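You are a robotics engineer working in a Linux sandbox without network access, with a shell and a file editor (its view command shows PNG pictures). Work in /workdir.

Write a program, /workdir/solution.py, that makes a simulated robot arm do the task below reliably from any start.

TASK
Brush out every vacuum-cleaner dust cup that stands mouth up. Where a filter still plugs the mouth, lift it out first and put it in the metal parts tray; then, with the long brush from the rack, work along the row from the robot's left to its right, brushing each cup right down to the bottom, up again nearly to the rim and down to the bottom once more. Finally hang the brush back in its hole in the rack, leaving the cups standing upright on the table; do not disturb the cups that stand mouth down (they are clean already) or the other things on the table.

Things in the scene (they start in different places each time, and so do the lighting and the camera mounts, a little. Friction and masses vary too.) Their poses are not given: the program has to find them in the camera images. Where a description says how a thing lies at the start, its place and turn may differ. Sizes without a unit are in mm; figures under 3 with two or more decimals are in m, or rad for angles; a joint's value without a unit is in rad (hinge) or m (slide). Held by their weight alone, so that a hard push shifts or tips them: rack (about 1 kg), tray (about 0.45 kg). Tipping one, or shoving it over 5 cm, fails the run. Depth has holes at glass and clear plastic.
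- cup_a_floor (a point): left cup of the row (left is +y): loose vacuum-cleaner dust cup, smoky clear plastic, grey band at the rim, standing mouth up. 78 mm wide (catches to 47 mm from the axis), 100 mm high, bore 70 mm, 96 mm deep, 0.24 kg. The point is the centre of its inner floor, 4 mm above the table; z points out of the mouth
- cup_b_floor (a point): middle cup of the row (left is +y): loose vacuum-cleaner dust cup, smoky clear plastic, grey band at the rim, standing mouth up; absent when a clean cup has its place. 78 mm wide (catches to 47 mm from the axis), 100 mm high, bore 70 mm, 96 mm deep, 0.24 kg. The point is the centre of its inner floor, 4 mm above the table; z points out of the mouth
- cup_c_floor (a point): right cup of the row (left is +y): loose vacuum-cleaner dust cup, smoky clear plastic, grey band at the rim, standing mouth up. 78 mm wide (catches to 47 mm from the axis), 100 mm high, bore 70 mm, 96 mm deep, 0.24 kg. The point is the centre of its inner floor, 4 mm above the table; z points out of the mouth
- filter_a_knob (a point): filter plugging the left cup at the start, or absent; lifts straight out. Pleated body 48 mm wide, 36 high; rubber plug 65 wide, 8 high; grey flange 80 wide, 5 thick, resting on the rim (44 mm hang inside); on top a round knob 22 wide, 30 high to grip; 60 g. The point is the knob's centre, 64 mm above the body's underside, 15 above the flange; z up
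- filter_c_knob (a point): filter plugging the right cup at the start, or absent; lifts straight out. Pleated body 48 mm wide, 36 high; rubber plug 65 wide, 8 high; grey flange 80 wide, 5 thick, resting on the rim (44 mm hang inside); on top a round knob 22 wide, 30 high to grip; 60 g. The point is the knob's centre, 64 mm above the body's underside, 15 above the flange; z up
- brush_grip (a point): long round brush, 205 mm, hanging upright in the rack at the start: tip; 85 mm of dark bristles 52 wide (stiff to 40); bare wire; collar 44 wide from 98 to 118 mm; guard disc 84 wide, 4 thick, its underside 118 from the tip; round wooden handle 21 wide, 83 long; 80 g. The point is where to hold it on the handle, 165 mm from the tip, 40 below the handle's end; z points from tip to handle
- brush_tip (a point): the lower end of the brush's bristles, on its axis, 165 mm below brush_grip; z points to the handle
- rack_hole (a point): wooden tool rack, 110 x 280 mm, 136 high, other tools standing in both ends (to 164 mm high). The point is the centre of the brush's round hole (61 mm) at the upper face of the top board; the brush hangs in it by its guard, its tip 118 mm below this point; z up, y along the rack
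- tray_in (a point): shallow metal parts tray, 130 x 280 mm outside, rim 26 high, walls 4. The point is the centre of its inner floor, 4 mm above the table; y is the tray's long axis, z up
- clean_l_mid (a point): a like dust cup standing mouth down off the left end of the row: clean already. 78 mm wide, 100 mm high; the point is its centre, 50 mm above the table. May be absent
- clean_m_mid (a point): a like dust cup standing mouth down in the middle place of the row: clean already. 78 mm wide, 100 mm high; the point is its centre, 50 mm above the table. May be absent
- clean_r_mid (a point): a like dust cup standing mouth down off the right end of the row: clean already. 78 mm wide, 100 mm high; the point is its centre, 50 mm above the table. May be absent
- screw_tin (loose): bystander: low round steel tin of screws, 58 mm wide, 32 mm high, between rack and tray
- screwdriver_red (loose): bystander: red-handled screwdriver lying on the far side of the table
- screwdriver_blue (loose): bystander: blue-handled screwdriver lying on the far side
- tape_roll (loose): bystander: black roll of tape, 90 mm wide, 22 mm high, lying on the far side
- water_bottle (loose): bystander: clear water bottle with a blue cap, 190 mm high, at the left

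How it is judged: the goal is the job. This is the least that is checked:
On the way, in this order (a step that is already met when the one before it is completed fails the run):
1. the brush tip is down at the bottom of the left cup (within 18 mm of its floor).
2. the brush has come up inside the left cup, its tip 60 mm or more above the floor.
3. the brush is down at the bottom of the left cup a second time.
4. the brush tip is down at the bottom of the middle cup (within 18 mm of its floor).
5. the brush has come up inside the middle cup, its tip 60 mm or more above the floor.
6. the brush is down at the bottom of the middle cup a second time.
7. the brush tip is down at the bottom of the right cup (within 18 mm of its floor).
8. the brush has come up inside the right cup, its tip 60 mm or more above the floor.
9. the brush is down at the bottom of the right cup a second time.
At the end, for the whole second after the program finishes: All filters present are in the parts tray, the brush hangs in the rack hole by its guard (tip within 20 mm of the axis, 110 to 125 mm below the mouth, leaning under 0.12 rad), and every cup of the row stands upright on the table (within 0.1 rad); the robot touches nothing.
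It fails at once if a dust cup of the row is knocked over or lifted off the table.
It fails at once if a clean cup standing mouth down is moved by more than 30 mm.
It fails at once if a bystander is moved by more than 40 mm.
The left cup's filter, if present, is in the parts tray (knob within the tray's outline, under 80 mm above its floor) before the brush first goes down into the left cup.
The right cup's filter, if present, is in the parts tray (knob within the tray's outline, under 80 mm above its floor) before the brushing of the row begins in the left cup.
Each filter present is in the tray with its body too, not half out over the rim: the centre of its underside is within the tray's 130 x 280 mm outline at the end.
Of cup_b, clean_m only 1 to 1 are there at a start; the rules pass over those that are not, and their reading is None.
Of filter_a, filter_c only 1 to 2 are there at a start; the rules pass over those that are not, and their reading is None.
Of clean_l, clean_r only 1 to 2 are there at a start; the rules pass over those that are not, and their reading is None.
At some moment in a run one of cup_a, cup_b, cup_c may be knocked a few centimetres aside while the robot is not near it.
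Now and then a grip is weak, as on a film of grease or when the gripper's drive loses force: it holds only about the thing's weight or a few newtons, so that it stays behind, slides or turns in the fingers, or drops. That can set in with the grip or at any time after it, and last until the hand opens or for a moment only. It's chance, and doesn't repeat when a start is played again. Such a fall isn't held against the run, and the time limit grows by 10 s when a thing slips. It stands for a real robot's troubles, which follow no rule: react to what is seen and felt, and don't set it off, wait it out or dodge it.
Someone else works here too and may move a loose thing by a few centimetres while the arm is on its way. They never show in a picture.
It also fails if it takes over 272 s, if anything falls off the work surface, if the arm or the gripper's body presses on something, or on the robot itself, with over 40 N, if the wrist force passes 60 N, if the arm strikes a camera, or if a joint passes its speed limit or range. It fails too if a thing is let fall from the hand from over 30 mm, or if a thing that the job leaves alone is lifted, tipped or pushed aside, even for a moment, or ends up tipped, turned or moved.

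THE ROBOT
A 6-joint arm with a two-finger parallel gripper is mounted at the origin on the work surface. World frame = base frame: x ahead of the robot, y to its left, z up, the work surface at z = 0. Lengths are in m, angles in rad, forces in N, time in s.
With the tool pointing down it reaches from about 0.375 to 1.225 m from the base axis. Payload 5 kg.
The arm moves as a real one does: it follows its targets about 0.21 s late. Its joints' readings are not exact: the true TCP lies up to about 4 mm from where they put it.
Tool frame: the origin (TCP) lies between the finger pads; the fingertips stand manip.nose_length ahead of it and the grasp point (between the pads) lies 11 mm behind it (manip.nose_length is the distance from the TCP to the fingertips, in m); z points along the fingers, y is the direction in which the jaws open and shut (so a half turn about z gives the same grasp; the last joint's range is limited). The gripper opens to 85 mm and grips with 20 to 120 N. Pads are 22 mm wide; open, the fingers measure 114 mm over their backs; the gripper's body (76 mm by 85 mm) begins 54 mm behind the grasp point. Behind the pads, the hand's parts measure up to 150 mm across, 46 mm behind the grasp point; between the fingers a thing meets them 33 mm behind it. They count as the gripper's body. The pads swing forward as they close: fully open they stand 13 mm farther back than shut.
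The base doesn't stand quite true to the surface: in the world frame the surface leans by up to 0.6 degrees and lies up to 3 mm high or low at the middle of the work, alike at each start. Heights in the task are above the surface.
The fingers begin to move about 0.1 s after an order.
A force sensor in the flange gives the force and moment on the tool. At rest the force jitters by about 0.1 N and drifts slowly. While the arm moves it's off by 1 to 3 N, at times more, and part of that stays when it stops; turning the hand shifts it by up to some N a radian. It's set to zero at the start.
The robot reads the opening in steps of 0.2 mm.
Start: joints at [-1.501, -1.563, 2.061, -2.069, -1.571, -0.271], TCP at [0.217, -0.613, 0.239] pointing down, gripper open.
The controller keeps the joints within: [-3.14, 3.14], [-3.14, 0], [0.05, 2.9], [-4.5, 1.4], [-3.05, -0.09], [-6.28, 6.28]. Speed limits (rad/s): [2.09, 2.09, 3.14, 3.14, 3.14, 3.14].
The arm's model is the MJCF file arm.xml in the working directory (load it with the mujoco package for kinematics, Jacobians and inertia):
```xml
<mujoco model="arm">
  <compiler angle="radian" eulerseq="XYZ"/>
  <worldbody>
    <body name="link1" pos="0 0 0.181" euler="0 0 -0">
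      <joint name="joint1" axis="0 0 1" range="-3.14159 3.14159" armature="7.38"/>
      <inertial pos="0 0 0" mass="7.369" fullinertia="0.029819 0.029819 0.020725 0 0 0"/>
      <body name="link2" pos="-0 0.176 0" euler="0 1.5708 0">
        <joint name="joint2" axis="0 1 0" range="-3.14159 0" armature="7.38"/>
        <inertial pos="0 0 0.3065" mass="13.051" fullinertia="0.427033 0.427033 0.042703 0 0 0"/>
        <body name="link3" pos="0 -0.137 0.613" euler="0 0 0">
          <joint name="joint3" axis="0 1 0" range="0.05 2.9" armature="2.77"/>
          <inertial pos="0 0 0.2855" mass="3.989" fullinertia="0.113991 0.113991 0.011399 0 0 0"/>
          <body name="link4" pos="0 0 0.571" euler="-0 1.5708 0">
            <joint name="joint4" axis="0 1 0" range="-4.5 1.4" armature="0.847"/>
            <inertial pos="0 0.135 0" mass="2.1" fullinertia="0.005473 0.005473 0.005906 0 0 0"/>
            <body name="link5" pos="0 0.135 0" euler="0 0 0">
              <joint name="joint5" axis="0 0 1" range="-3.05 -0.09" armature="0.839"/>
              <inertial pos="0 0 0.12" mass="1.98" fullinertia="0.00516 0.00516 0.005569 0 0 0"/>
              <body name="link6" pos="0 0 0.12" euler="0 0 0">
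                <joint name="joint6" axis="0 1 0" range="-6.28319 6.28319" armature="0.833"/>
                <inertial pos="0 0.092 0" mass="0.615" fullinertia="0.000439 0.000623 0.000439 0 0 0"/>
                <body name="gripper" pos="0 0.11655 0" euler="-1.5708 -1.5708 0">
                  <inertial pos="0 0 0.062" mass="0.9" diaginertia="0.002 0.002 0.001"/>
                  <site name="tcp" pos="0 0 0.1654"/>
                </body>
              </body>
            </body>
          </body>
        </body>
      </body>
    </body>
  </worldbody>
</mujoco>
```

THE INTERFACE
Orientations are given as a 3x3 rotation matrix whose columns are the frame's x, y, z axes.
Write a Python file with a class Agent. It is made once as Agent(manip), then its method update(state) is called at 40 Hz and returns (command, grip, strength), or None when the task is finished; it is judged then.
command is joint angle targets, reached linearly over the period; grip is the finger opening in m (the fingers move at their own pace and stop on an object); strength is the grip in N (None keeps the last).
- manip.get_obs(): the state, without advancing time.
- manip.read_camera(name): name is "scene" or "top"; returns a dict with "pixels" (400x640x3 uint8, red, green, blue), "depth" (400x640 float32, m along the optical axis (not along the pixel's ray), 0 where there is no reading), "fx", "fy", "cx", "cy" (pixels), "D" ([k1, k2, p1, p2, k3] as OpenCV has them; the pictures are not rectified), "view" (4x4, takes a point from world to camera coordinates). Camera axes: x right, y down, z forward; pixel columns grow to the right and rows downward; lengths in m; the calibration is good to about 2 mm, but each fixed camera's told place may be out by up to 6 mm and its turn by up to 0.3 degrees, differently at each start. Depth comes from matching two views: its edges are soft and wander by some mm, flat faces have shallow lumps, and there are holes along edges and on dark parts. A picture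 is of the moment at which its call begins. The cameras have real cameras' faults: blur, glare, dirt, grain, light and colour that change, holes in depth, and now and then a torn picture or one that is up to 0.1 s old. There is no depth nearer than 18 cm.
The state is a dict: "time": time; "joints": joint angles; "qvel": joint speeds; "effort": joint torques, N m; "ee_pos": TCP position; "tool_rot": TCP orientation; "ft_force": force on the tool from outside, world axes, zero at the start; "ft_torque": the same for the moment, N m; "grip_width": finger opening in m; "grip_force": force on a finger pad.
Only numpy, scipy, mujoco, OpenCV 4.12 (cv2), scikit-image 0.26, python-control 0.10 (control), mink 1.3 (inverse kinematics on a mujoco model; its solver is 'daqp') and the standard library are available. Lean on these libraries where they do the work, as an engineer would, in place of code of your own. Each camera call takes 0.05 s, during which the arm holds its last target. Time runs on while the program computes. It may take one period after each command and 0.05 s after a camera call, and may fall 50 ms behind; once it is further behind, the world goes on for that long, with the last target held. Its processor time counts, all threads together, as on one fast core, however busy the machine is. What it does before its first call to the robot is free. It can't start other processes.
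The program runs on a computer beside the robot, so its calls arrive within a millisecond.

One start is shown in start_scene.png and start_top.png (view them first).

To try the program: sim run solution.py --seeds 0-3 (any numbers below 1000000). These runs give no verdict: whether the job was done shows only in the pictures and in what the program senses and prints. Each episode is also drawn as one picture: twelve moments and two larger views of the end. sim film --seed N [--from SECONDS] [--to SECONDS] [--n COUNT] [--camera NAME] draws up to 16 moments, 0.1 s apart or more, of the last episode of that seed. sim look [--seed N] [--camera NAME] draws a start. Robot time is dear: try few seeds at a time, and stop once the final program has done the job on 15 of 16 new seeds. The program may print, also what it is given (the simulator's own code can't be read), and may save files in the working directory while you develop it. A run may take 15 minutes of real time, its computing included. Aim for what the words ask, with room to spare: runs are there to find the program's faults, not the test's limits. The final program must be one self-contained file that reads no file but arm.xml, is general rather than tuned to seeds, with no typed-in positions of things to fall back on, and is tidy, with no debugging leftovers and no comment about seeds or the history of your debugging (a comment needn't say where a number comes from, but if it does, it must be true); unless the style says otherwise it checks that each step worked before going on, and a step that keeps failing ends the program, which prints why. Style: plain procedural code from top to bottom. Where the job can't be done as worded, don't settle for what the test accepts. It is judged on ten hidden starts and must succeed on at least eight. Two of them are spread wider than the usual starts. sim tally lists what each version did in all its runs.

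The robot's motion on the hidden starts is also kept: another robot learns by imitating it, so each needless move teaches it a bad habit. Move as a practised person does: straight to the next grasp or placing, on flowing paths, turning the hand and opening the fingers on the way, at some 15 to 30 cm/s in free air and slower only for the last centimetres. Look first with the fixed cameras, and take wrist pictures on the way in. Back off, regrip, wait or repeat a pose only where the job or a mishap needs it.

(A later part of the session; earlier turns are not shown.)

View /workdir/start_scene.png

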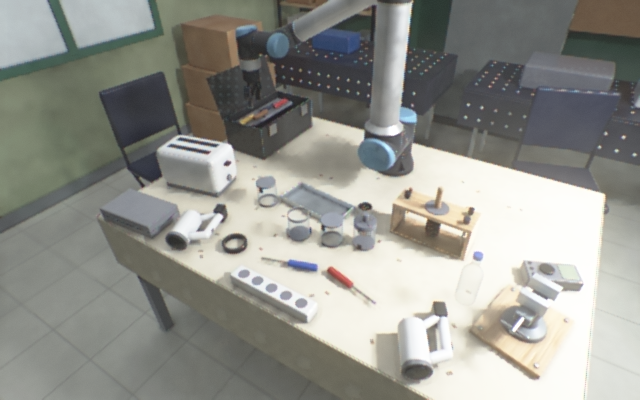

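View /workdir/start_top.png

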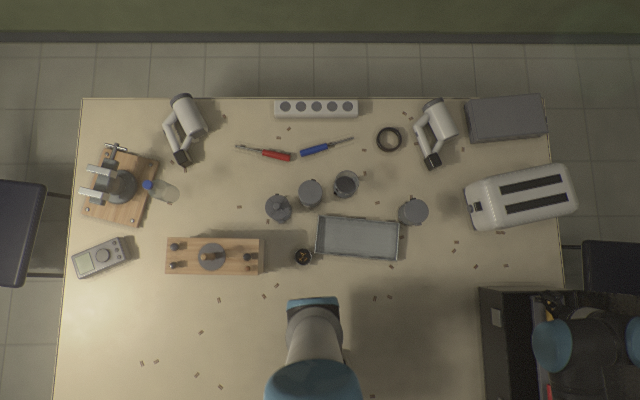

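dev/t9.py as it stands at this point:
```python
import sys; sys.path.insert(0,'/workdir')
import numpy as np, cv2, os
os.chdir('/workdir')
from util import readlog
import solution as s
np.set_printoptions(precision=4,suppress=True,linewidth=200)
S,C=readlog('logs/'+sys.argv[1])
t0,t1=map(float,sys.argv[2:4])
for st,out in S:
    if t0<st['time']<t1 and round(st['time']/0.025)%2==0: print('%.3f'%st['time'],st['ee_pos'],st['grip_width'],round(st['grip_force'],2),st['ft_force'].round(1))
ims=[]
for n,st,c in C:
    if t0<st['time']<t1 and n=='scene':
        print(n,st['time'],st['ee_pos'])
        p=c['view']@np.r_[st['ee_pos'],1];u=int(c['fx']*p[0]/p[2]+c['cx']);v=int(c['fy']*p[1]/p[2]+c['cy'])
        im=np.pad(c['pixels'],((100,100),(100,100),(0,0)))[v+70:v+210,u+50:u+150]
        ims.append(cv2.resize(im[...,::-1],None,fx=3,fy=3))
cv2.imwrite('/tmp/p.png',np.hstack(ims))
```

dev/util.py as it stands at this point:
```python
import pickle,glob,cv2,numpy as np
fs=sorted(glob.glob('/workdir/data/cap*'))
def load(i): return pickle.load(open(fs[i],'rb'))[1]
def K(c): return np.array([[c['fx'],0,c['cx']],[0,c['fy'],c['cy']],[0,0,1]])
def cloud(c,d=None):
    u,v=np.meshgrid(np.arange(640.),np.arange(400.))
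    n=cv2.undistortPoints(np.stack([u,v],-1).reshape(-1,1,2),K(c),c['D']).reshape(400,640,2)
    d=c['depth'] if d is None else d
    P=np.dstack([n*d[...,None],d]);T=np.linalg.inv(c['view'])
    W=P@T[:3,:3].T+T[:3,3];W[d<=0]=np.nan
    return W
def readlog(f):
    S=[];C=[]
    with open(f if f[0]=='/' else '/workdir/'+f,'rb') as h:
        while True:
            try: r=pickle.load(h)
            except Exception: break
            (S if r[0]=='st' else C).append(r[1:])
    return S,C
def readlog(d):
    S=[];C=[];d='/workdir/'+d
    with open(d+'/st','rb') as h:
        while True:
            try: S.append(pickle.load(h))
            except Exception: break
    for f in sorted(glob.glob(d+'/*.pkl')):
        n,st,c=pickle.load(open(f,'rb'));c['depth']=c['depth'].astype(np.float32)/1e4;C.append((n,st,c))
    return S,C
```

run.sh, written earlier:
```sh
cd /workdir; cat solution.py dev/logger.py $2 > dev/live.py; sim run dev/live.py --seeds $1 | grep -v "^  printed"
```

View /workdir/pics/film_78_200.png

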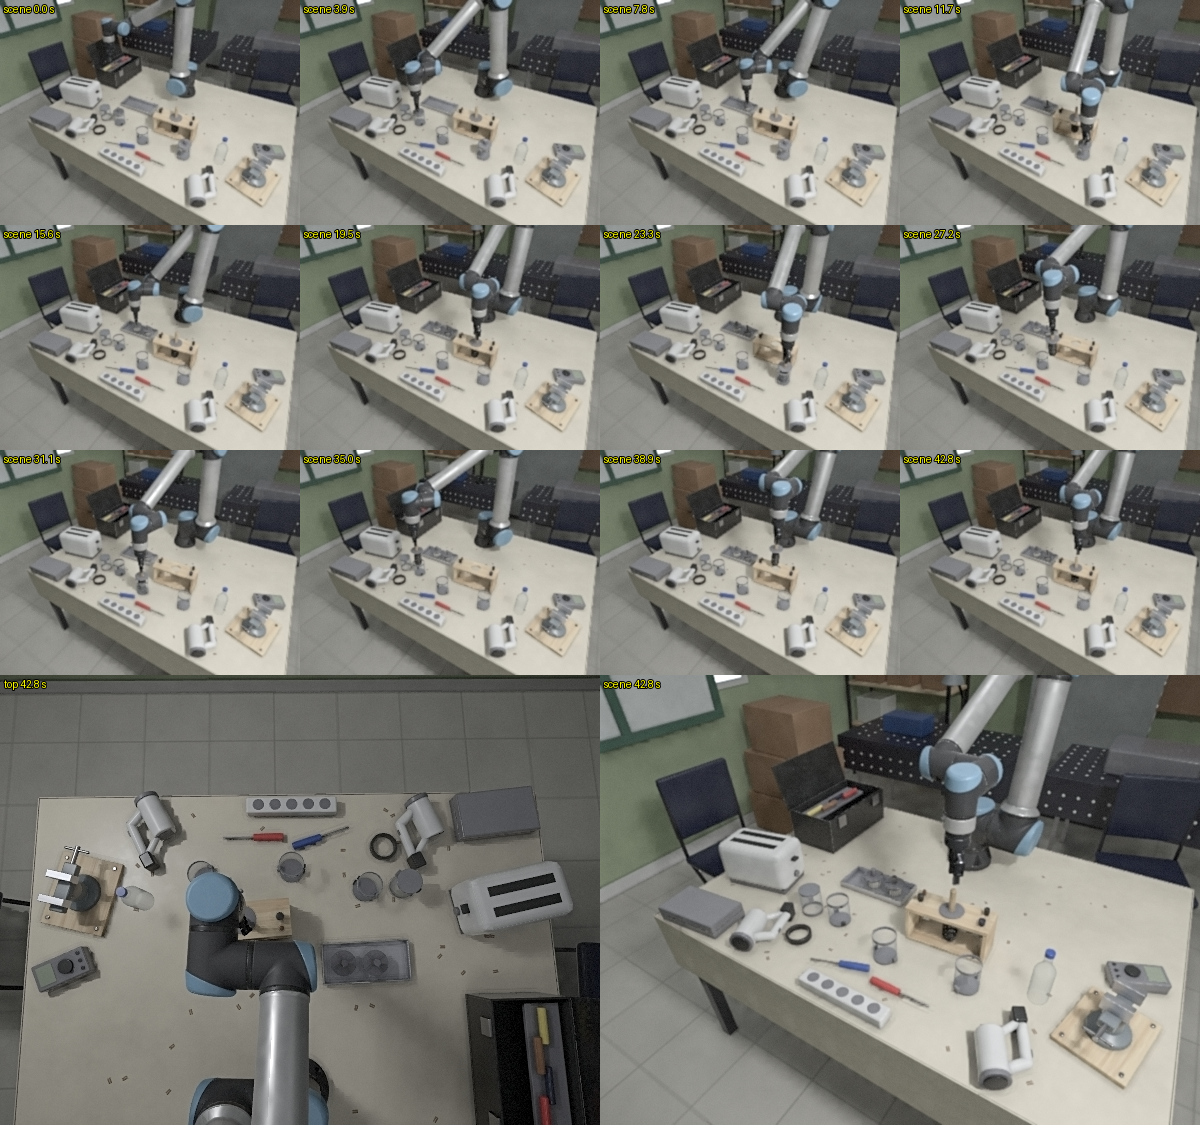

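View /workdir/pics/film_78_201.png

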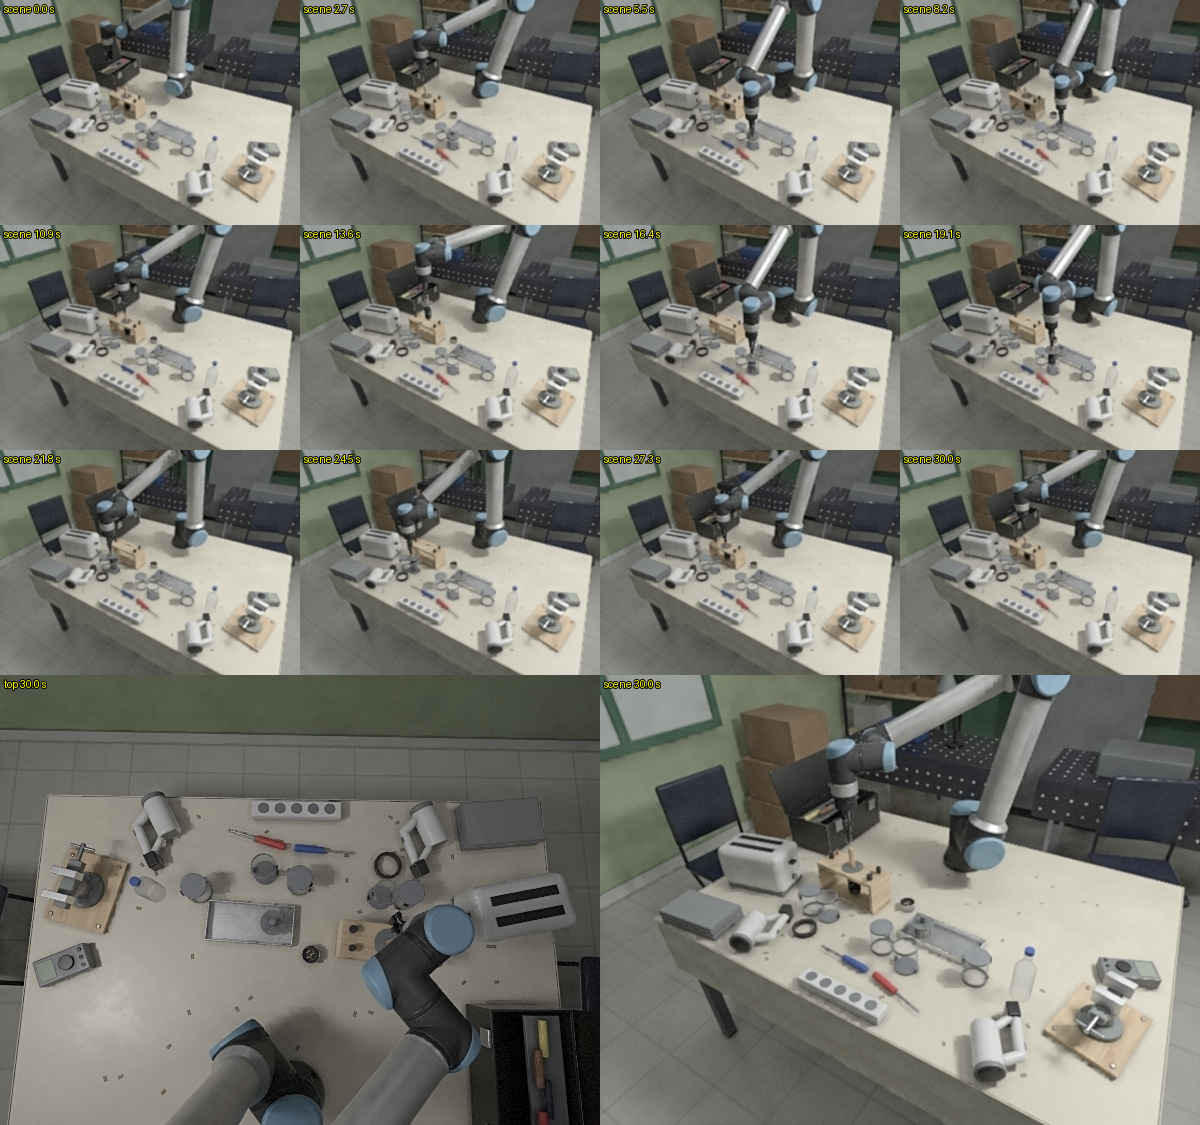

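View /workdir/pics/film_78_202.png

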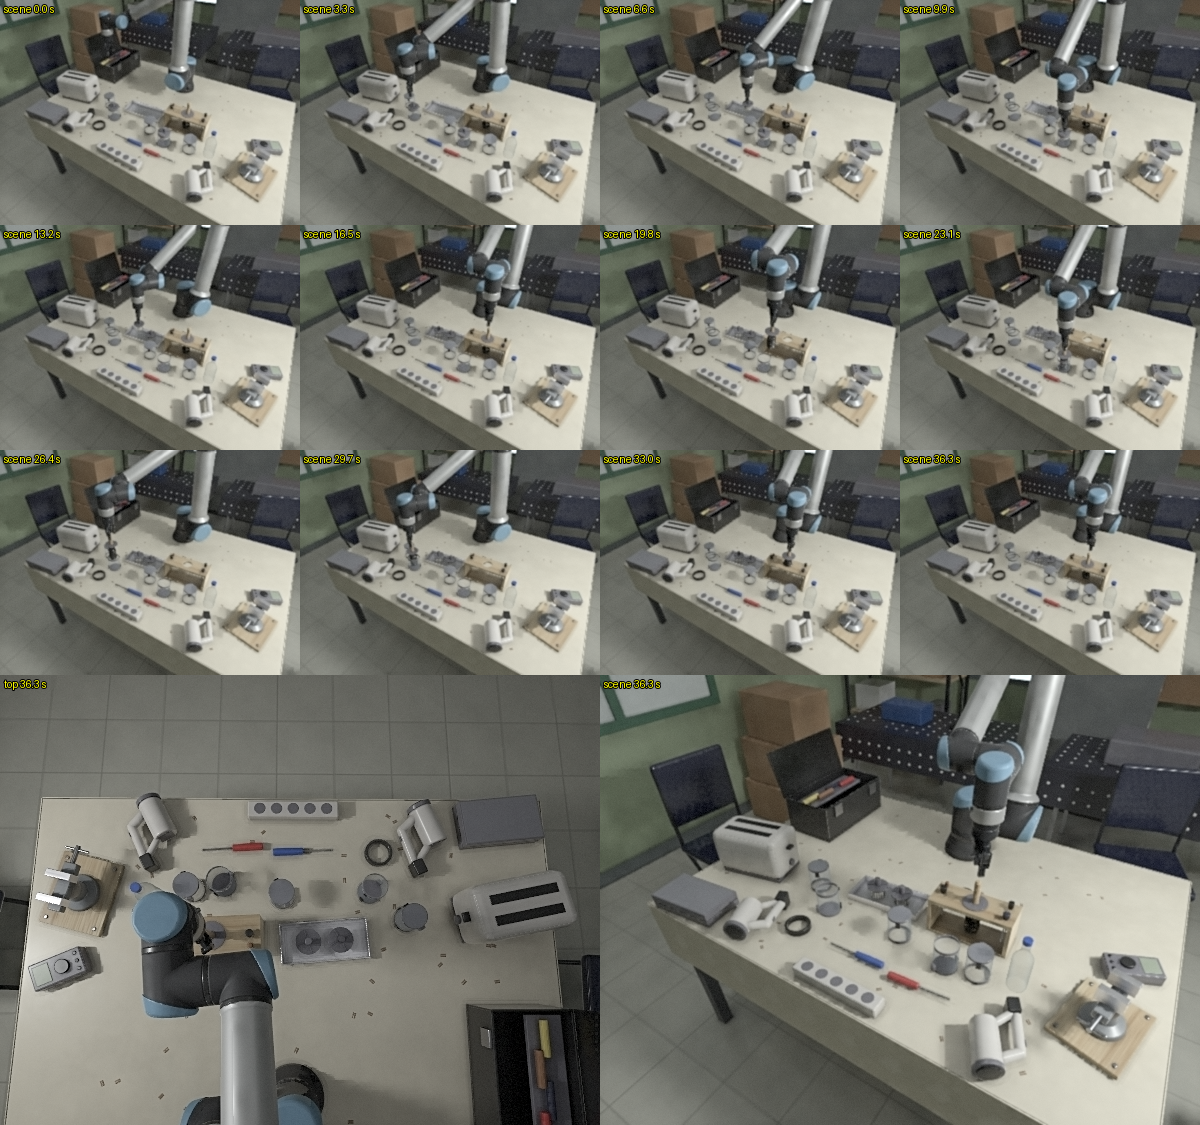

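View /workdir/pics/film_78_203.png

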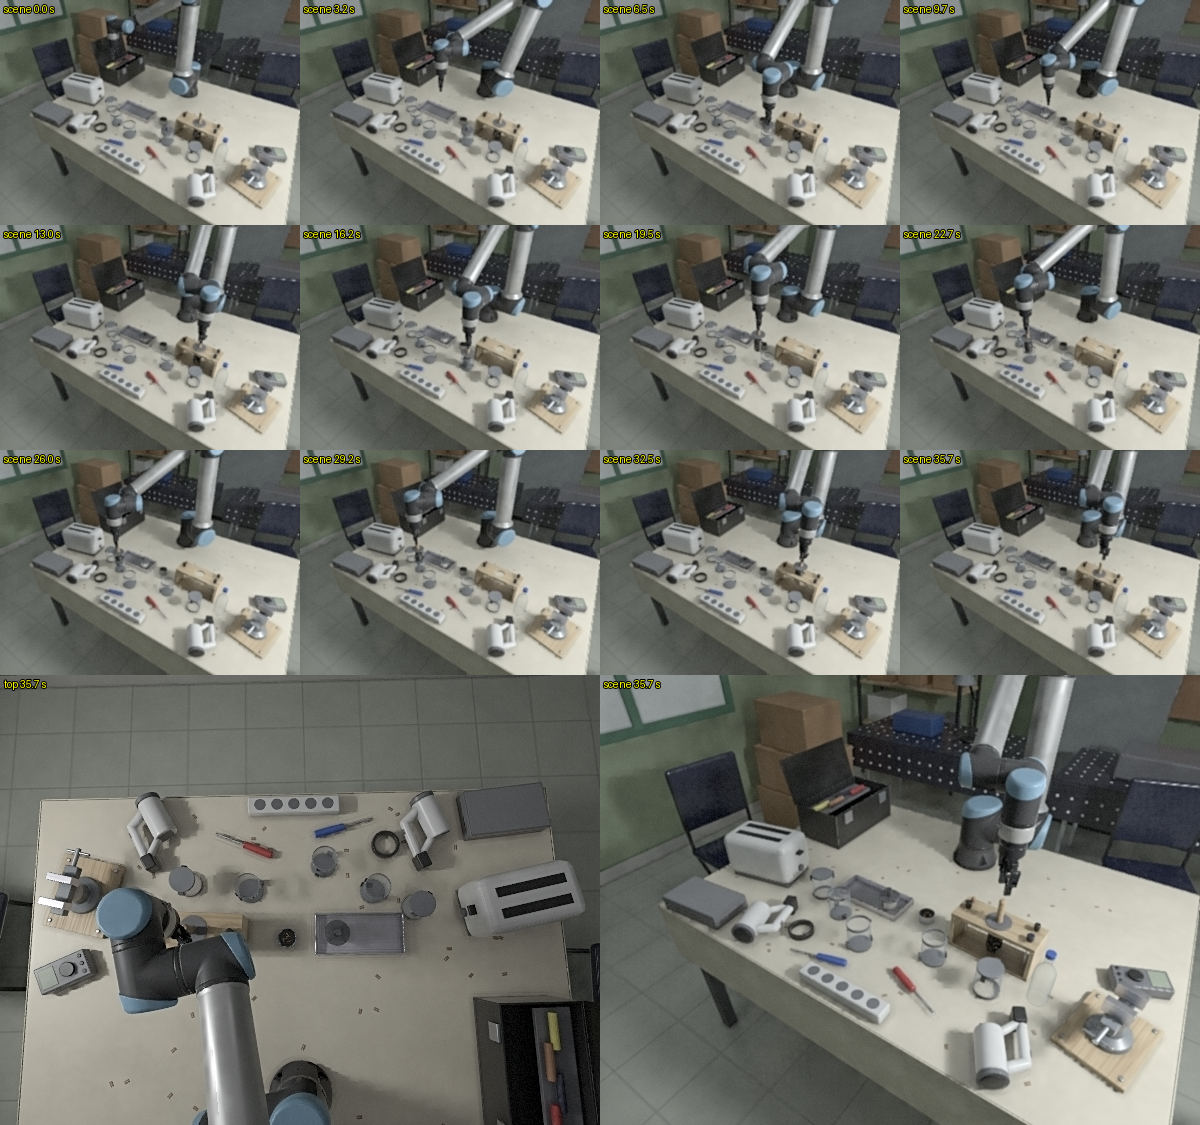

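```bash
cd /workdir && sim run solution.py --seeds 204-207
```

```text
seed 204: ran (36.41 s, 0.78 s of it while the program computed)
  peaks (forces smoothed over 0.04 s; joint_speed as a share of its limit): {'wrist_N': 21.86, 'joint_speed': 0.32}; upsets: ['cup_a knocked at 23.1 s']
  printed:
    done: 1 filter(s) in the tray, 3 cups brushed, the brush hangs in the rack
seed 205: ran (34.16 s, 0.86 s of it while the program computed)
  peaks (forces smoothed over 0.04 s; joint_speed as a share of its limit): {'wrist_N': 25.92, 'joint_speed': 0.31}; upsets: ['cup_b was moved 21 mm at 3.7 s', 'cup_a knocked at 13.0 s']
  printed:
    done: 1 filter(s) in the tray, 3 cups brushed, the brush hangs in the rack
seed 206: ran (41.21 s, 0.81 s of it while the program computed)
  peaks (forces smoothed over 0.04 s; joint_speed as a share of its limit): {'wrist_N': 21.35, 'joint_speed': 0.29}; upsets: ['cup_b was moved 22 mm at 8.1 s']
  printed:
    done: 2 filter(s) in the tray, 3 cups brushed, the brush hangs in the rack
seed 207: ran (29.33 s, 0.78 s of it while the program computed)
  peaks (forces smoothed over 0.04 s; joint_speed as a share of its limit): {'wrist_N': 19.14, 'joint_speed': 0.3}; upsets: ['tray was moved 16 mm at 2.7 s']
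  printed:
    done: 1 filter(s) in the tray, 2 cups brushed, the brush hangs in the rack
seed 204 drawn, picture: /workdir/pics/film_82_204.png
seed 205 drawn, picture: /workdir/pics/film_82_205.png
seed 206 drawn, picture: /workdir/pics/film_82_206.png
seed 207 drawn, picture: /workdir/pics/film_82_207.png
4 run
```

```bash
cd /workdir && python -c "
import cv2,numpy as np
cv2.imwrite('/tmp/e1.png',np.vstack([cv2.imread(f'pics/film_82_{s}.png')[760:1080] for s in range(204,208)]))"; sim run solution.py --seeds 208-211
```

View /tmp/e1.png

```text
seed 208: ran (37.13 s, 0.75 s of it while the program computed)
  peaks (forces smoothed over 0.04 s; joint_speed as a share of its limit): {'wrist_N': 25.64, 'joint_speed': 0.28}; upsets: ['cup_a knocked at 30.3 s']
  printed:
    done: 2 filter(s) in the tray, 2 cups brushed, the brush hangs in the rack
seed 209: ran (38.59 s, 0.82 s of it while the program computed)
  peaks (forces smoothed over 0.04 s; joint_speed as a share of its limit): {'wrist_N': 16.32, 'joint_speed': 0.25}
  printed:
    done: 2 filter(s) in the tray, 2 cups brushed, the brush hangs in the rack
seed 210: ran (37.04 s, 0.72 s of it while the program computed)
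  peaks (forces smoothed over 0.04 s; joint_speed as a share of its limit): {'wrist_N': 21.0, 'joint_speed': 0.32}; upsets: ['tray was moved 23 mm at 7.5 s']
  printed:
    done: 2 filter(s) in the tray, 2 cups brushed, the brush hangs in the rack
seed 211: stopped at 29.52 s: the force at the wrist passed 60 N (29.52 s, 0.72 s of it while the program computed)
  peaks (forces smoothed over 0.04 s; joint_speed as a share of its limit): {'wrist_N': 60.17, 'joint_speed': 0.31}; upsets: ['tray was moved 22 mm at 2.7 s', 'cup_c knocked at 27.2 s']
  printed:
    the brush met the cup's rim
    the brush met the cup's rim
seed 208 drawn, picture: /workdir/pics/film_86_208.png
seed 209 drawn, picture: /workdir/pics/film_86_209.png
seed 210 drawn, picture: /workdir/pics/film_86_210.png
seed 211 drawn, picture: /workdir/pics/film_86_211.png
4 run
```

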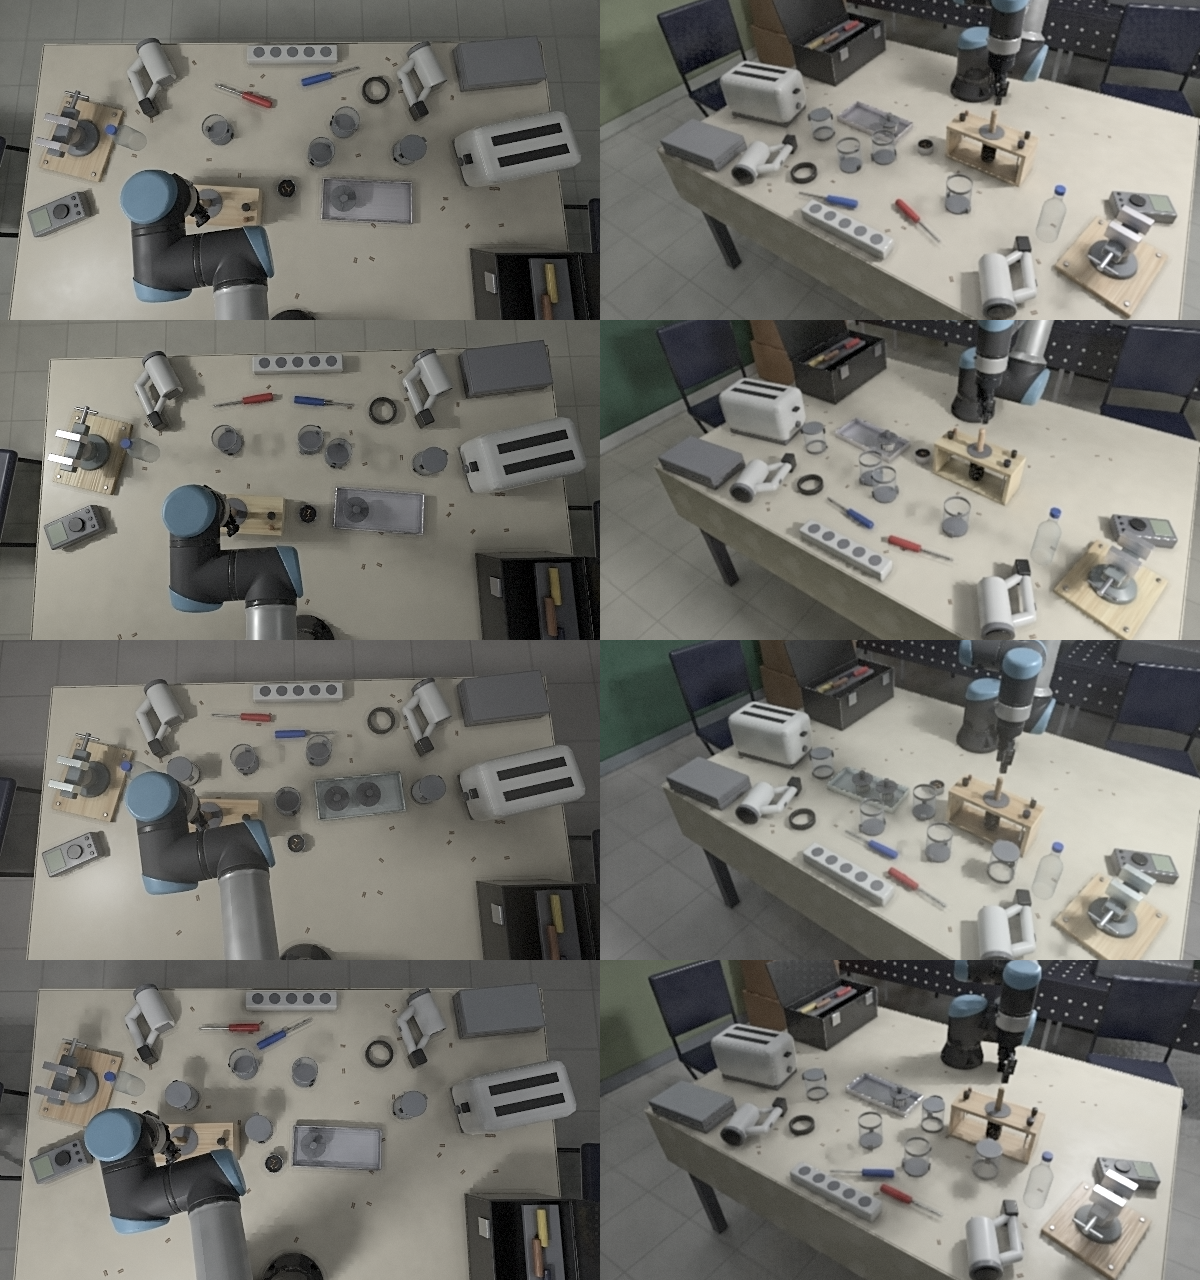

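```bash
cd /workdir && sim film --seed 211 --from 25.6 --to 29.5 --n 16 --camera scene
```

View /workdir/pics/film_86_211.png

```text
picture: /workdir/pics/part_6_211.png
```

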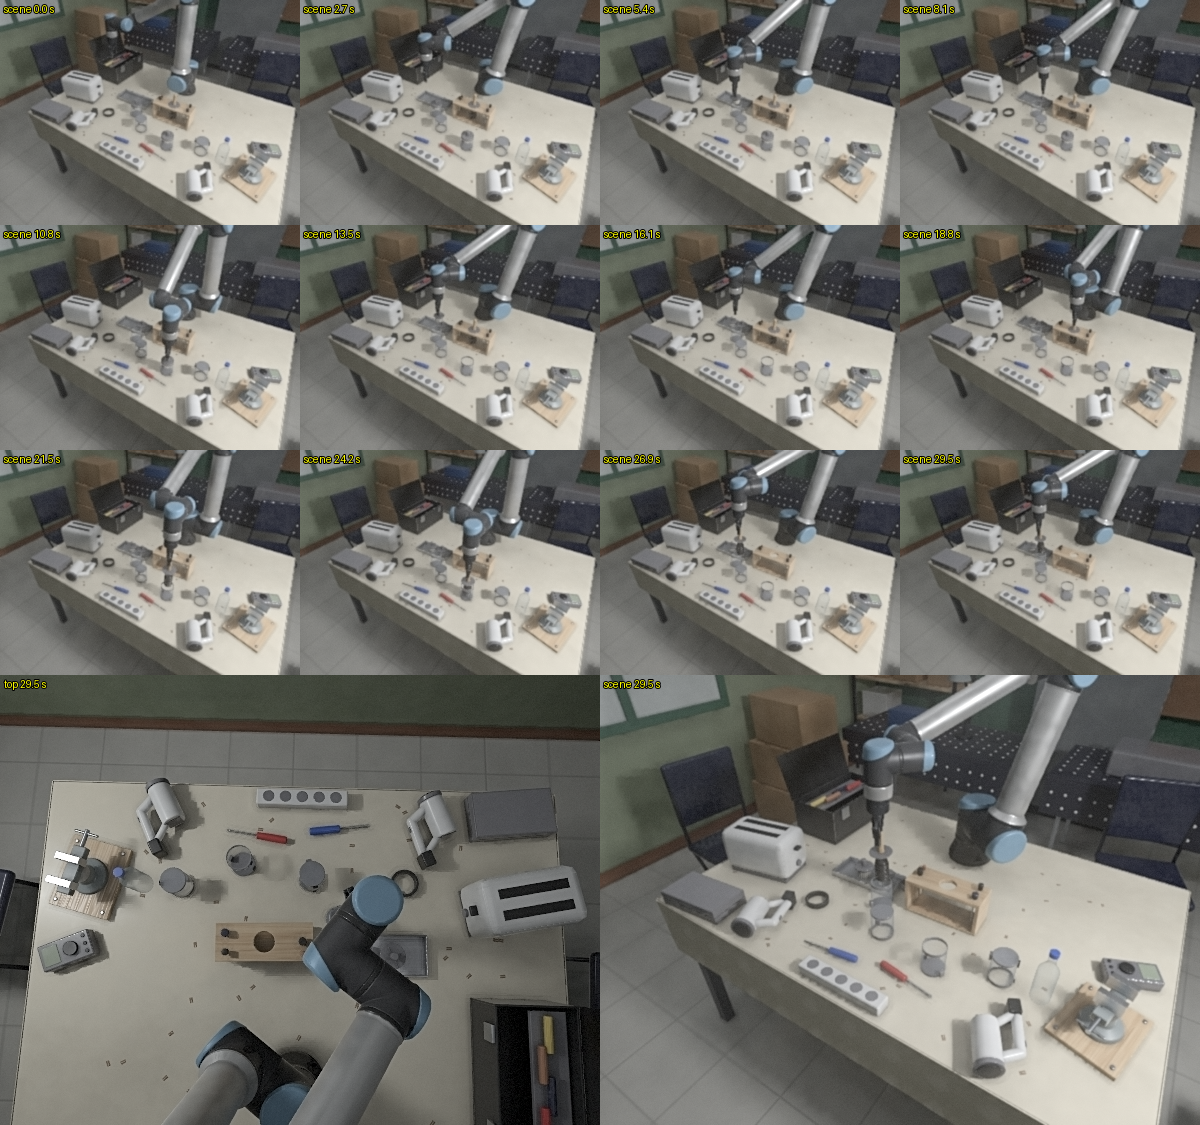

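```bash
cd /workdir && bash dev/run.sh 211
```

View /workdir/pics/part_6_211.png

```text
seed 211: stopped at 33.78 s: the force at the wrist passed 60 N (33.78 s, 0.83 s of it while the program computed)
  peaks (forces smoothed over 0.04 s; joint_speed as a share of its limit): {'wrist_N': 60.24, 'joint_speed': 0.31}; upsets: ['tray was moved 22 mm at 2.8 s', 'cup_c knocked at 27.2 s']
    0.0 LOG logs/16768_318
    5.4   moved tray scene [ 0.372 -0.278] [21. 11.]
    27.5 the brush met the cup's rim
    28.5   moved open scene [ 0.518 -0.163] [-33.  20.]
    29.4   grip [ 0.171  0.03  -0.004]
    29.4   grip [ 0.174  0.05  -0.004]
    30.2 the brush met the cup's rim
    31.3   grip [ 0.165  0.08  -0.002]
    32.0 the brush met the cup's rim
    33.1   grip [0.164 0.13  0.   ]
    33.7 the brush met the cup's rim
seed 211 drawn, picture: /workdir/pics/film_87_211.png
1 run
```

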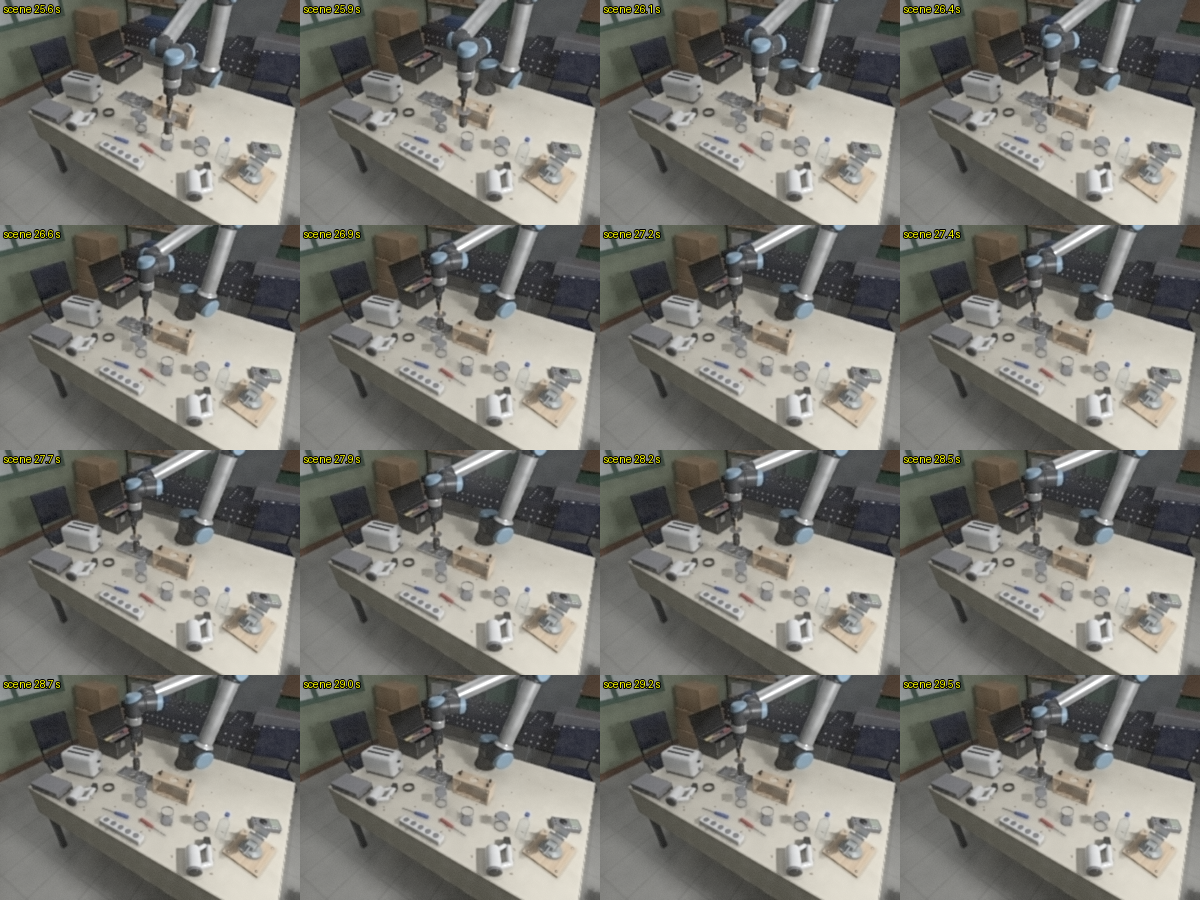

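```bash
cd /workdir/dev && python t9.py 16768_318 26.6 29.5 | tail -70; cp /tmp/p.png /tmp/q.png; python - <<'E'
from util import readlog
import numpy as np
np.set_printoptions(precision=4,suppress=True,linewidth=200)
S,C=readlog('logs/16768_318')
for a,b in((27.3,27.75),(30.05,30.4),(31.85,32.2),(33.6,34)):
  print()
  for st,o in S:
    if a<st['time']<b: print('%.3f'%st['time'],st['ee_pos'],st['ft_force'].round(1),st['ft_torque'].round(2),round(st['grip_force'],1))
import cv2
im=cv2.imread('/tmp/q.png'); n=im.shape[1]//300; h=(n+1)//2
im=np.pad(im,((0,0),(0,(2*h-n)*300),(0,0)));cv2.imwrite('/tmp/q.png',np.vstack([im[:,:h*300],im[:,h*300:]]))
E
```

View /tmp/q.png

```text
26.608 [ 0.5857 -0.024   0.2985] 0.020444999999999998 23.19 [ 1.   0.5 -0.6]
26.658 [ 0.58   -0.0364  0.2984] 0.020444999999999998 23.19 [ 1.3 -0.3 -1.7]
26.708 [ 0.5743 -0.0489  0.2984] 0.020444999999999998 23.19 [ 0.5 -0.1 -0.7]
26.758 [ 0.5687 -0.0612  0.2983] 0.020444999999999998 23.19 [ 0.6 -0.2  0.7]
26.858 [ 0.5573 -0.0863  0.2982] 0.020444999999999998 23.19 [ 0.2 -3.   0.4]
26.908 [ 0.5518 -0.0982  0.2981] 0.020444999999999998 23.19 [ 0.7 -1.8 -0.2]
26.958 [ 0.547  -0.1087  0.2979] 0.020444999999999998 23.19 [ 1.9  0.1 -0.9]
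27.008 [ 0.5419 -0.12    0.2974] 0.020444999999999998 23.19 [ 0.6 -1.1 -1.1]
27.058 [ 0.537  -0.1308  0.2962] 0.020444999999999998 23.19 [ 0.1 -0.3 -0.6]
27.158 [ 0.529  -0.148   0.2911] 0.020444999999999998 23.19 [-0.4 -1.2 -0. ]
27.208 [ 0.5262 -0.1536  0.2879] 0.020444999999999998 23.19 [-1.   0.2  0.8]
27.258 [ 0.5243 -0.1576  0.2841] 0.020444999999999998 23.19 [ 0.3 -0.5  1.2]
27.308 [ 0.523  -0.1602  0.2793] 0.020444999999999998 23.19 [ 0.  -0.4  0.1]
27.358 [ 0.5221 -0.1619  0.2742] 0.020444999999999998 23.19 [-0.4 -0.2 -0.4]
27.408 [ 0.5216 -0.1629  0.269 ] 0.020444999999999998 23.19 [ 0.2 -0.8 -0.3]
27.458 [ 0.5213 -0.1635  0.2639] 0.020444999999999998 23.19 [ 0.1 -0.  -0.6]
27.508 [ 0.5221 -0.1647  0.2601] 0.020444999999999998 27.68 [ 0.4 -1.3 46.7]
27.558 [ 0.5231 -0.1658  0.2571] 0.020444999999999998 27.76 [ 0.1 -3.5 40.5]
27.608 [ 0.522  -0.165   0.2581] 0.020444999999999998 23.24 [ 0.1  0.7 -5.2]
27.658 [ 0.5212 -0.1642  0.263 ] 0.020444999999999998 23.25 [ 0.8  0.6 -2.1]
27.708 [ 0.5214 -0.1641  0.2692] 0.020444999999999998 23.25 [ 1.2  0.4 -1. ]
27.758 [ 0.5215 -0.1642  0.2749] 0.020444999999999998 23.25 [ 1.2  1.1 -1.6]
27.808 [ 0.5214 -0.1641  0.28  ] 0.020444999999999998 23.25 [ 0.4  0.5 -1.1]
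27.858 [ 0.5214 -0.1641  0.2852] 0.020444999999999998 23.25 [ 0.1 -0.1 -1.6]
27.908 [ 0.5214 -0.1641  0.291 ] 0.020444999999999998 23.25 [ 1.1  0.4 -1.2]
27.958 [ 0.5214 -0.1641  0.2975] 0.020444999999999998 23.25 [-0.4  0.1 -1.2]
28.008 [ 0.5214 -0.1642  0.3043] 0.020444999999999998 23.25 [-0.6  0.3 -1.1]
28.058 [ 0.5215 -0.1642  0.3113] 0.020444999999999998 23.25 [-0.7  0.2 -1.3]
28.108 [ 0.5215 -0.1643  0.3178] 0.020444999999999998 23.25 [ 0.3  0.1 -1.5]
28.158 [ 0.5216 -0.1644  0.3236] 0.020444999999999998 23.25 [-0.3 -0.6 -1.2]
28.208 [ 0.5216 -0.1644  0.3285] 0.020444999999999998 23.25 [-0.1 -0.3 -1. ]
28.258 [ 0.5216 -0.1643  0.3322] 0.020444999999999998 23.25 [-0.6 -0.5 -0.6]
28.308 [ 0.5215 -0.1643  0.3348] 0.020444999999999998 23.25 [-0.1  0.1 -1.1]
28.358 [ 0.5215 -0.1643  0.3365] 0.020444999999999998 23.25 [-0.  -0.1 -0.9]
28.408 [ 0.5215 -0.1643  0.3374] 0.020444999999999998 23.25 [ 0.2 -0.1 -0.5]
28.458 [ 0.5215 -0.1643  0.3373] 0.020444999999999998 23.25 [ 0.3 -0.2 -0.9]
28.558 [ 0.5214 -0.1644  0.3337] 0.020444999999999998 23.25 [-0.6 -0.4 -0.8]
28.608 [ 0.5213 -0.1643  0.3308] 0.020444999999999998 23.25 [-0.2  0.4  0.4]
28.658 [ 0.521  -0.1642  0.329 ] 0.020444999999999998 23.25 [ 0.3  0.  -4.6]
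28.708 [ 0.5209 -0.1641  0.3315] 0.020444999999999998 23.25 [ 0.4  0.3 -1.8]
28.808 [ 0.5198 -0.1635  0.3361] 0.020444999999999998 23.25 [ 1.  -0.2 -0.6]
28.858 [ 0.518  -0.1625  0.3356] 0.020444999999999998 23.25 [ 0.4 -0.1 -1.4]
28.908 [ 0.5158 -0.1611  0.3337] 0.020444999999999998 23.25 [ 1.9 -0.9  1.2]
28.958 [ 0.5123 -0.1591  0.3294] 0.020444999999999998 23.25 [ 2.1 -0.8  0.3]
29.008 [ 0.5078 -0.1565  0.323 ] 0.020444999999999998 23.25 [ 0.9  0.7 -0.5]
29.108 [ 0.4989 -0.1512  0.3071] 0.020444999999999998 23.25 [-0.7  0.6 -0.8]
29.158 [ 0.4953 -0.149   0.2998] 0.020444999999999998 23.25 [ 0.8  1.  -1.1]
29.208 [ 0.4929 -0.1476  0.293 ] 0.020444999999999998 23.25 [-0.2  1.3  0.3]
29.258 [ 0.4911 -0.1465  0.286 ] 0.020444999999999998 23.25 [-0.2  1.2 -0.3]
29.358 [ 0.4891 -0.1453  0.2731] 0.020444999999999998 23.25 [ 0.4 -0.1 -0.2]
29.408 [ 0.4885 -0.1449  0.2675] 0.020444999999999998 23.25 [-0.6  0.9 -1.5]
scene 26.7833 [ 0.5659 -0.0674  0.2984]
scene 27.0583 [ 0.537  -0.1308  0.2962]
scene 28.4583 [ 0.5215 -0.1643  0.3373]
scene 28.7333 [ 0.5209 -0.1641  0.3333]
scene 29.0083 [ 0.5078 -0.1565  0.323 ]
scene 29.2833 [ 0.4904 -0.1461  0.2826]
scene 29.4083 [ 0.4885 -0.1449  0.2675]

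27.308 [ 0.523  -0.1602  0.2793] [ 0.  -0.4  0.1] [-0.12  0.05 -0.  ] 23.2
27.333 [ 0.5226 -0.1612  0.2768] [ 0.1 -0.3  0.3] [-0.1   0.03 -0.  ] 23.2
27.358 [ 0.5221 -0.1619  0.2742] [-0.4 -0.2 -0.4] [-0.09  0.04 -0.  ] 23.2
27.383 [ 0.5219 -0.1625  0.2716] [ 0.1 -0.6 -0.7] [-0.07  0.03  0.  ] 23.2
27.408 [ 0.5216 -0.1629  0.269 ] [ 0.2 -0.8 -0.3] [-0.06  0.02  0.01] 23.2
27.433 [ 0.5214 -0.1632  0.2665] [ 0.3  0.3 -0.6] [-0.05  0.02  0.  ] 23.2
27.458 [ 0.5213 -0.1635  0.2639] [ 0.1 -0.  -0.6] [-0.04  0.02  0.  ] 23.2
27.483 [ 0.5213 -0.1638  0.2614] [-0.7  0.2 40.6] [-0.03  0.48  0.01] 27.3
27.508 [ 0.5221 -0.1647  0.2601] [ 0.4 -1.3 46.7] [-0.48  0.45  0.02] 27.7
27.533 [ 0.5228 -0.1654  0.2585] [-1.  -2.6 48. ] [-0.86  0.59  0.02] 27.9
27.558 [ 0.5231 -0.1658  0.2571] [ 0.1 -3.5 40.5] [-1.05  0.38  0.01] 27.8
27.583 [ 0.5228 -0.1657  0.2569] [ 1.6 -2.7 13.4] [-0.87 -0.28 -0.  ] 24.6
27.608 [ 0.522  -0.165   0.2581] [ 0.1  0.7 -5.2] [0.26 0.21 0.  ] 23.2
27.633 [ 0.5214 -0.1644  0.2601] [ 0.1  1.2 -3.2] [0.12 0.14 0.  ] 23.3
27.658 [ 0.5212 -0.1642  0.263 ] [ 0.8  0.6 -2.1] [0.03 0.05 0.01] 23.3
27.683 [ 0.5212 -0.1641  0.2661] [ 0.4 -0.4 -1.1] [ 0.    0.01 -0.  ] 23.3
27.708 [ 0.5214 -0.1641  0.2692] [ 1.2  0.4 -1. ] [-0.   -0.01  0.01] 23.3
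27.733 [ 0.5214 -0.1641  0.2721] [ 1.6  0.6 -1.1] [-0.01 -0.02  0.01] 23.3

30.058 [ 0.4898 -0.1481  0.2724] [0.6 0.3 0. ] [ 0.07  0.06 -0.  ] 23.9
30.083 [ 0.4898 -0.1482  0.2702] [0.4 0.5 0.4] [0.08 0.06 0.01] 23.9
30.108 [ 0.4898 -0.1482  0.268 ] [0.6 0.6 0.7] [0.08 0.06 0.01] 23.9
30.133 [ 0.4898 -0.1483  0.2657] [0.2 0.6 0.4] [0.08 0.06 0.01] 23.9
30.158 [ 0.4899 -0.1483  0.2635] [0.2 0.3 0.1] [0.07 0.06 0.01] 23.9
30.183 [ 0.4899 -0.1484  0.2612] [0.2 0.2 0.3] [0.08 0.05 0.  ] 23.9
30.208 [ 0.4899 -0.1484  0.259 ] [-0.1  0.7 -0.1] [0.09 0.06 0.01] 23.9
30.233 [ 0.4899 -0.1484  0.2567] [-1.2  1.  25.4] [-0.22  0.36  0.03] 28.1
30.258 [ 0.4906 -0.1489  0.2555] [ 0.6  0.1 45.4] [-0.57  0.49  0.01] 29.3
30.283 [ 0.4914 -0.1496  0.2546] [-0.9 -0.  50.7] [-0.7   0.76  0.01] 31.5
30.308 [ 0.4919 -0.15    0.2539] [ 0.4 -1.8 41.3] [-1.02  0.48  0.02] 31.1
30.333 [ 0.4916 -0.1499  0.2541] [-0.3 -3.8 13.7] [-1.37  0.68  0.02] 27.2
30.358 [ 0.4909 -0.1494  0.255 ] [-0.9  1.4 -3.7] [0.44 0.32 0.01] 23.5
30.383 [ 0.4903 -0.1488  0.2567] [-0.8  0.3 -3.1] [0.14 0.15 0.  ] 23.5

31.858 [ 0.4899 -0.1485  0.2639] [ 0.8  0.2 -0.2] [0.08 0.06 0.  ] 23.5
31.883 [ 0.4899 -0.1485  0.2613] [ 1.1  0.7 -0.5] [0.08 0.06 0.01] 23.5
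31.908 [ 0.4899 -0.1485  0.2588] [-0.1  1.1 -0.6] [0.08 0.06 0.  ] 23.5
31.933 [ 0.4899 -0.1485  0.2564] [-0.1  0.7 -0.6] [0.07 0.06 0.  ] 23.5
31.958 [ 0.4899 -0.1485  0.254 ] [-4.   5.1 30.6] [ 0.81  0.98 -0.02] 28.1
31.983 [ 0.4906 -0.149   0.2527] [-1.5  0.1 48.2] [-0.5   1.12  0.02] 31.7
32.008 [ 0.4915 -0.1496  0.2519] [-0.6  0.8 49.6] [-0.56  0.89  0.02] 32.1
32.033 [ 0.4919 -0.15    0.2511] [-1.3 -0.5 42.5] [-0.75  0.7   0.01] 30.7
32.058 [ 0.4916 -0.1498  0.2511] [-0.  -2.5 11.6] [-0.99  0.24 -0.01] 25.4
32.083 [ 0.4909 -0.1493  0.2522] [-1.4  1.5 -3.8] [0.49 0.36 0.  ] 23.5
32.108 [ 0.4903 -0.1488  0.254 ] [-0.5  1.2 -3. ] [0.17 0.15 0.01] 23.5
32.133 [ 0.49   -0.1486  0.2565] [ 0.   1.6 -1.5] [0.13 0.1  0.01] 23.5
32.158 [ 0.49   -0.1486  0.2594] [-0.1  1.3 -2. ] [0.11 0.06 0.  ] 23.5
32.183 [ 0.4901 -0.1486  0.2621] [ 0.   0.5 -1.3] [0.08 0.04 0.  ] 23.5

33.608 [ 0.49   -0.1485  0.2604] [-0.1 -0.5  0.3] [0.08 0.06 0.01] 23.5
33.633 [ 0.4899 -0.1485  0.2579] [ 0.4 -0.5  0.8] [0.08 0.06 0.  ] 23.5
33.658 [ 0.4899 -0.1485  0.2554] [ 0.1 -0.7  0.5] [ 0.08  0.06 -0.  ] 23.5
33.683 [ 0.4899 -0.1484  0.253 ] [0.8 0.1 0.2] [0.08 0.06 0.01] 23.5
33.708 [ 0.49   -0.1485  0.2507] [-3.   3.8 42.5] [ 0.34  1.13 -0.03] 29.8
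33.733 [ 0.4908 -0.1491  0.2498] [-3.   2.6 59.9] [-0.25  1.52 -0.03] 37.3
33.758 [ 0.4918 -0.1499  0.249 ] [-0.9  1.4 66.3] [-0.46  0.91  0.  ] 44.7
```

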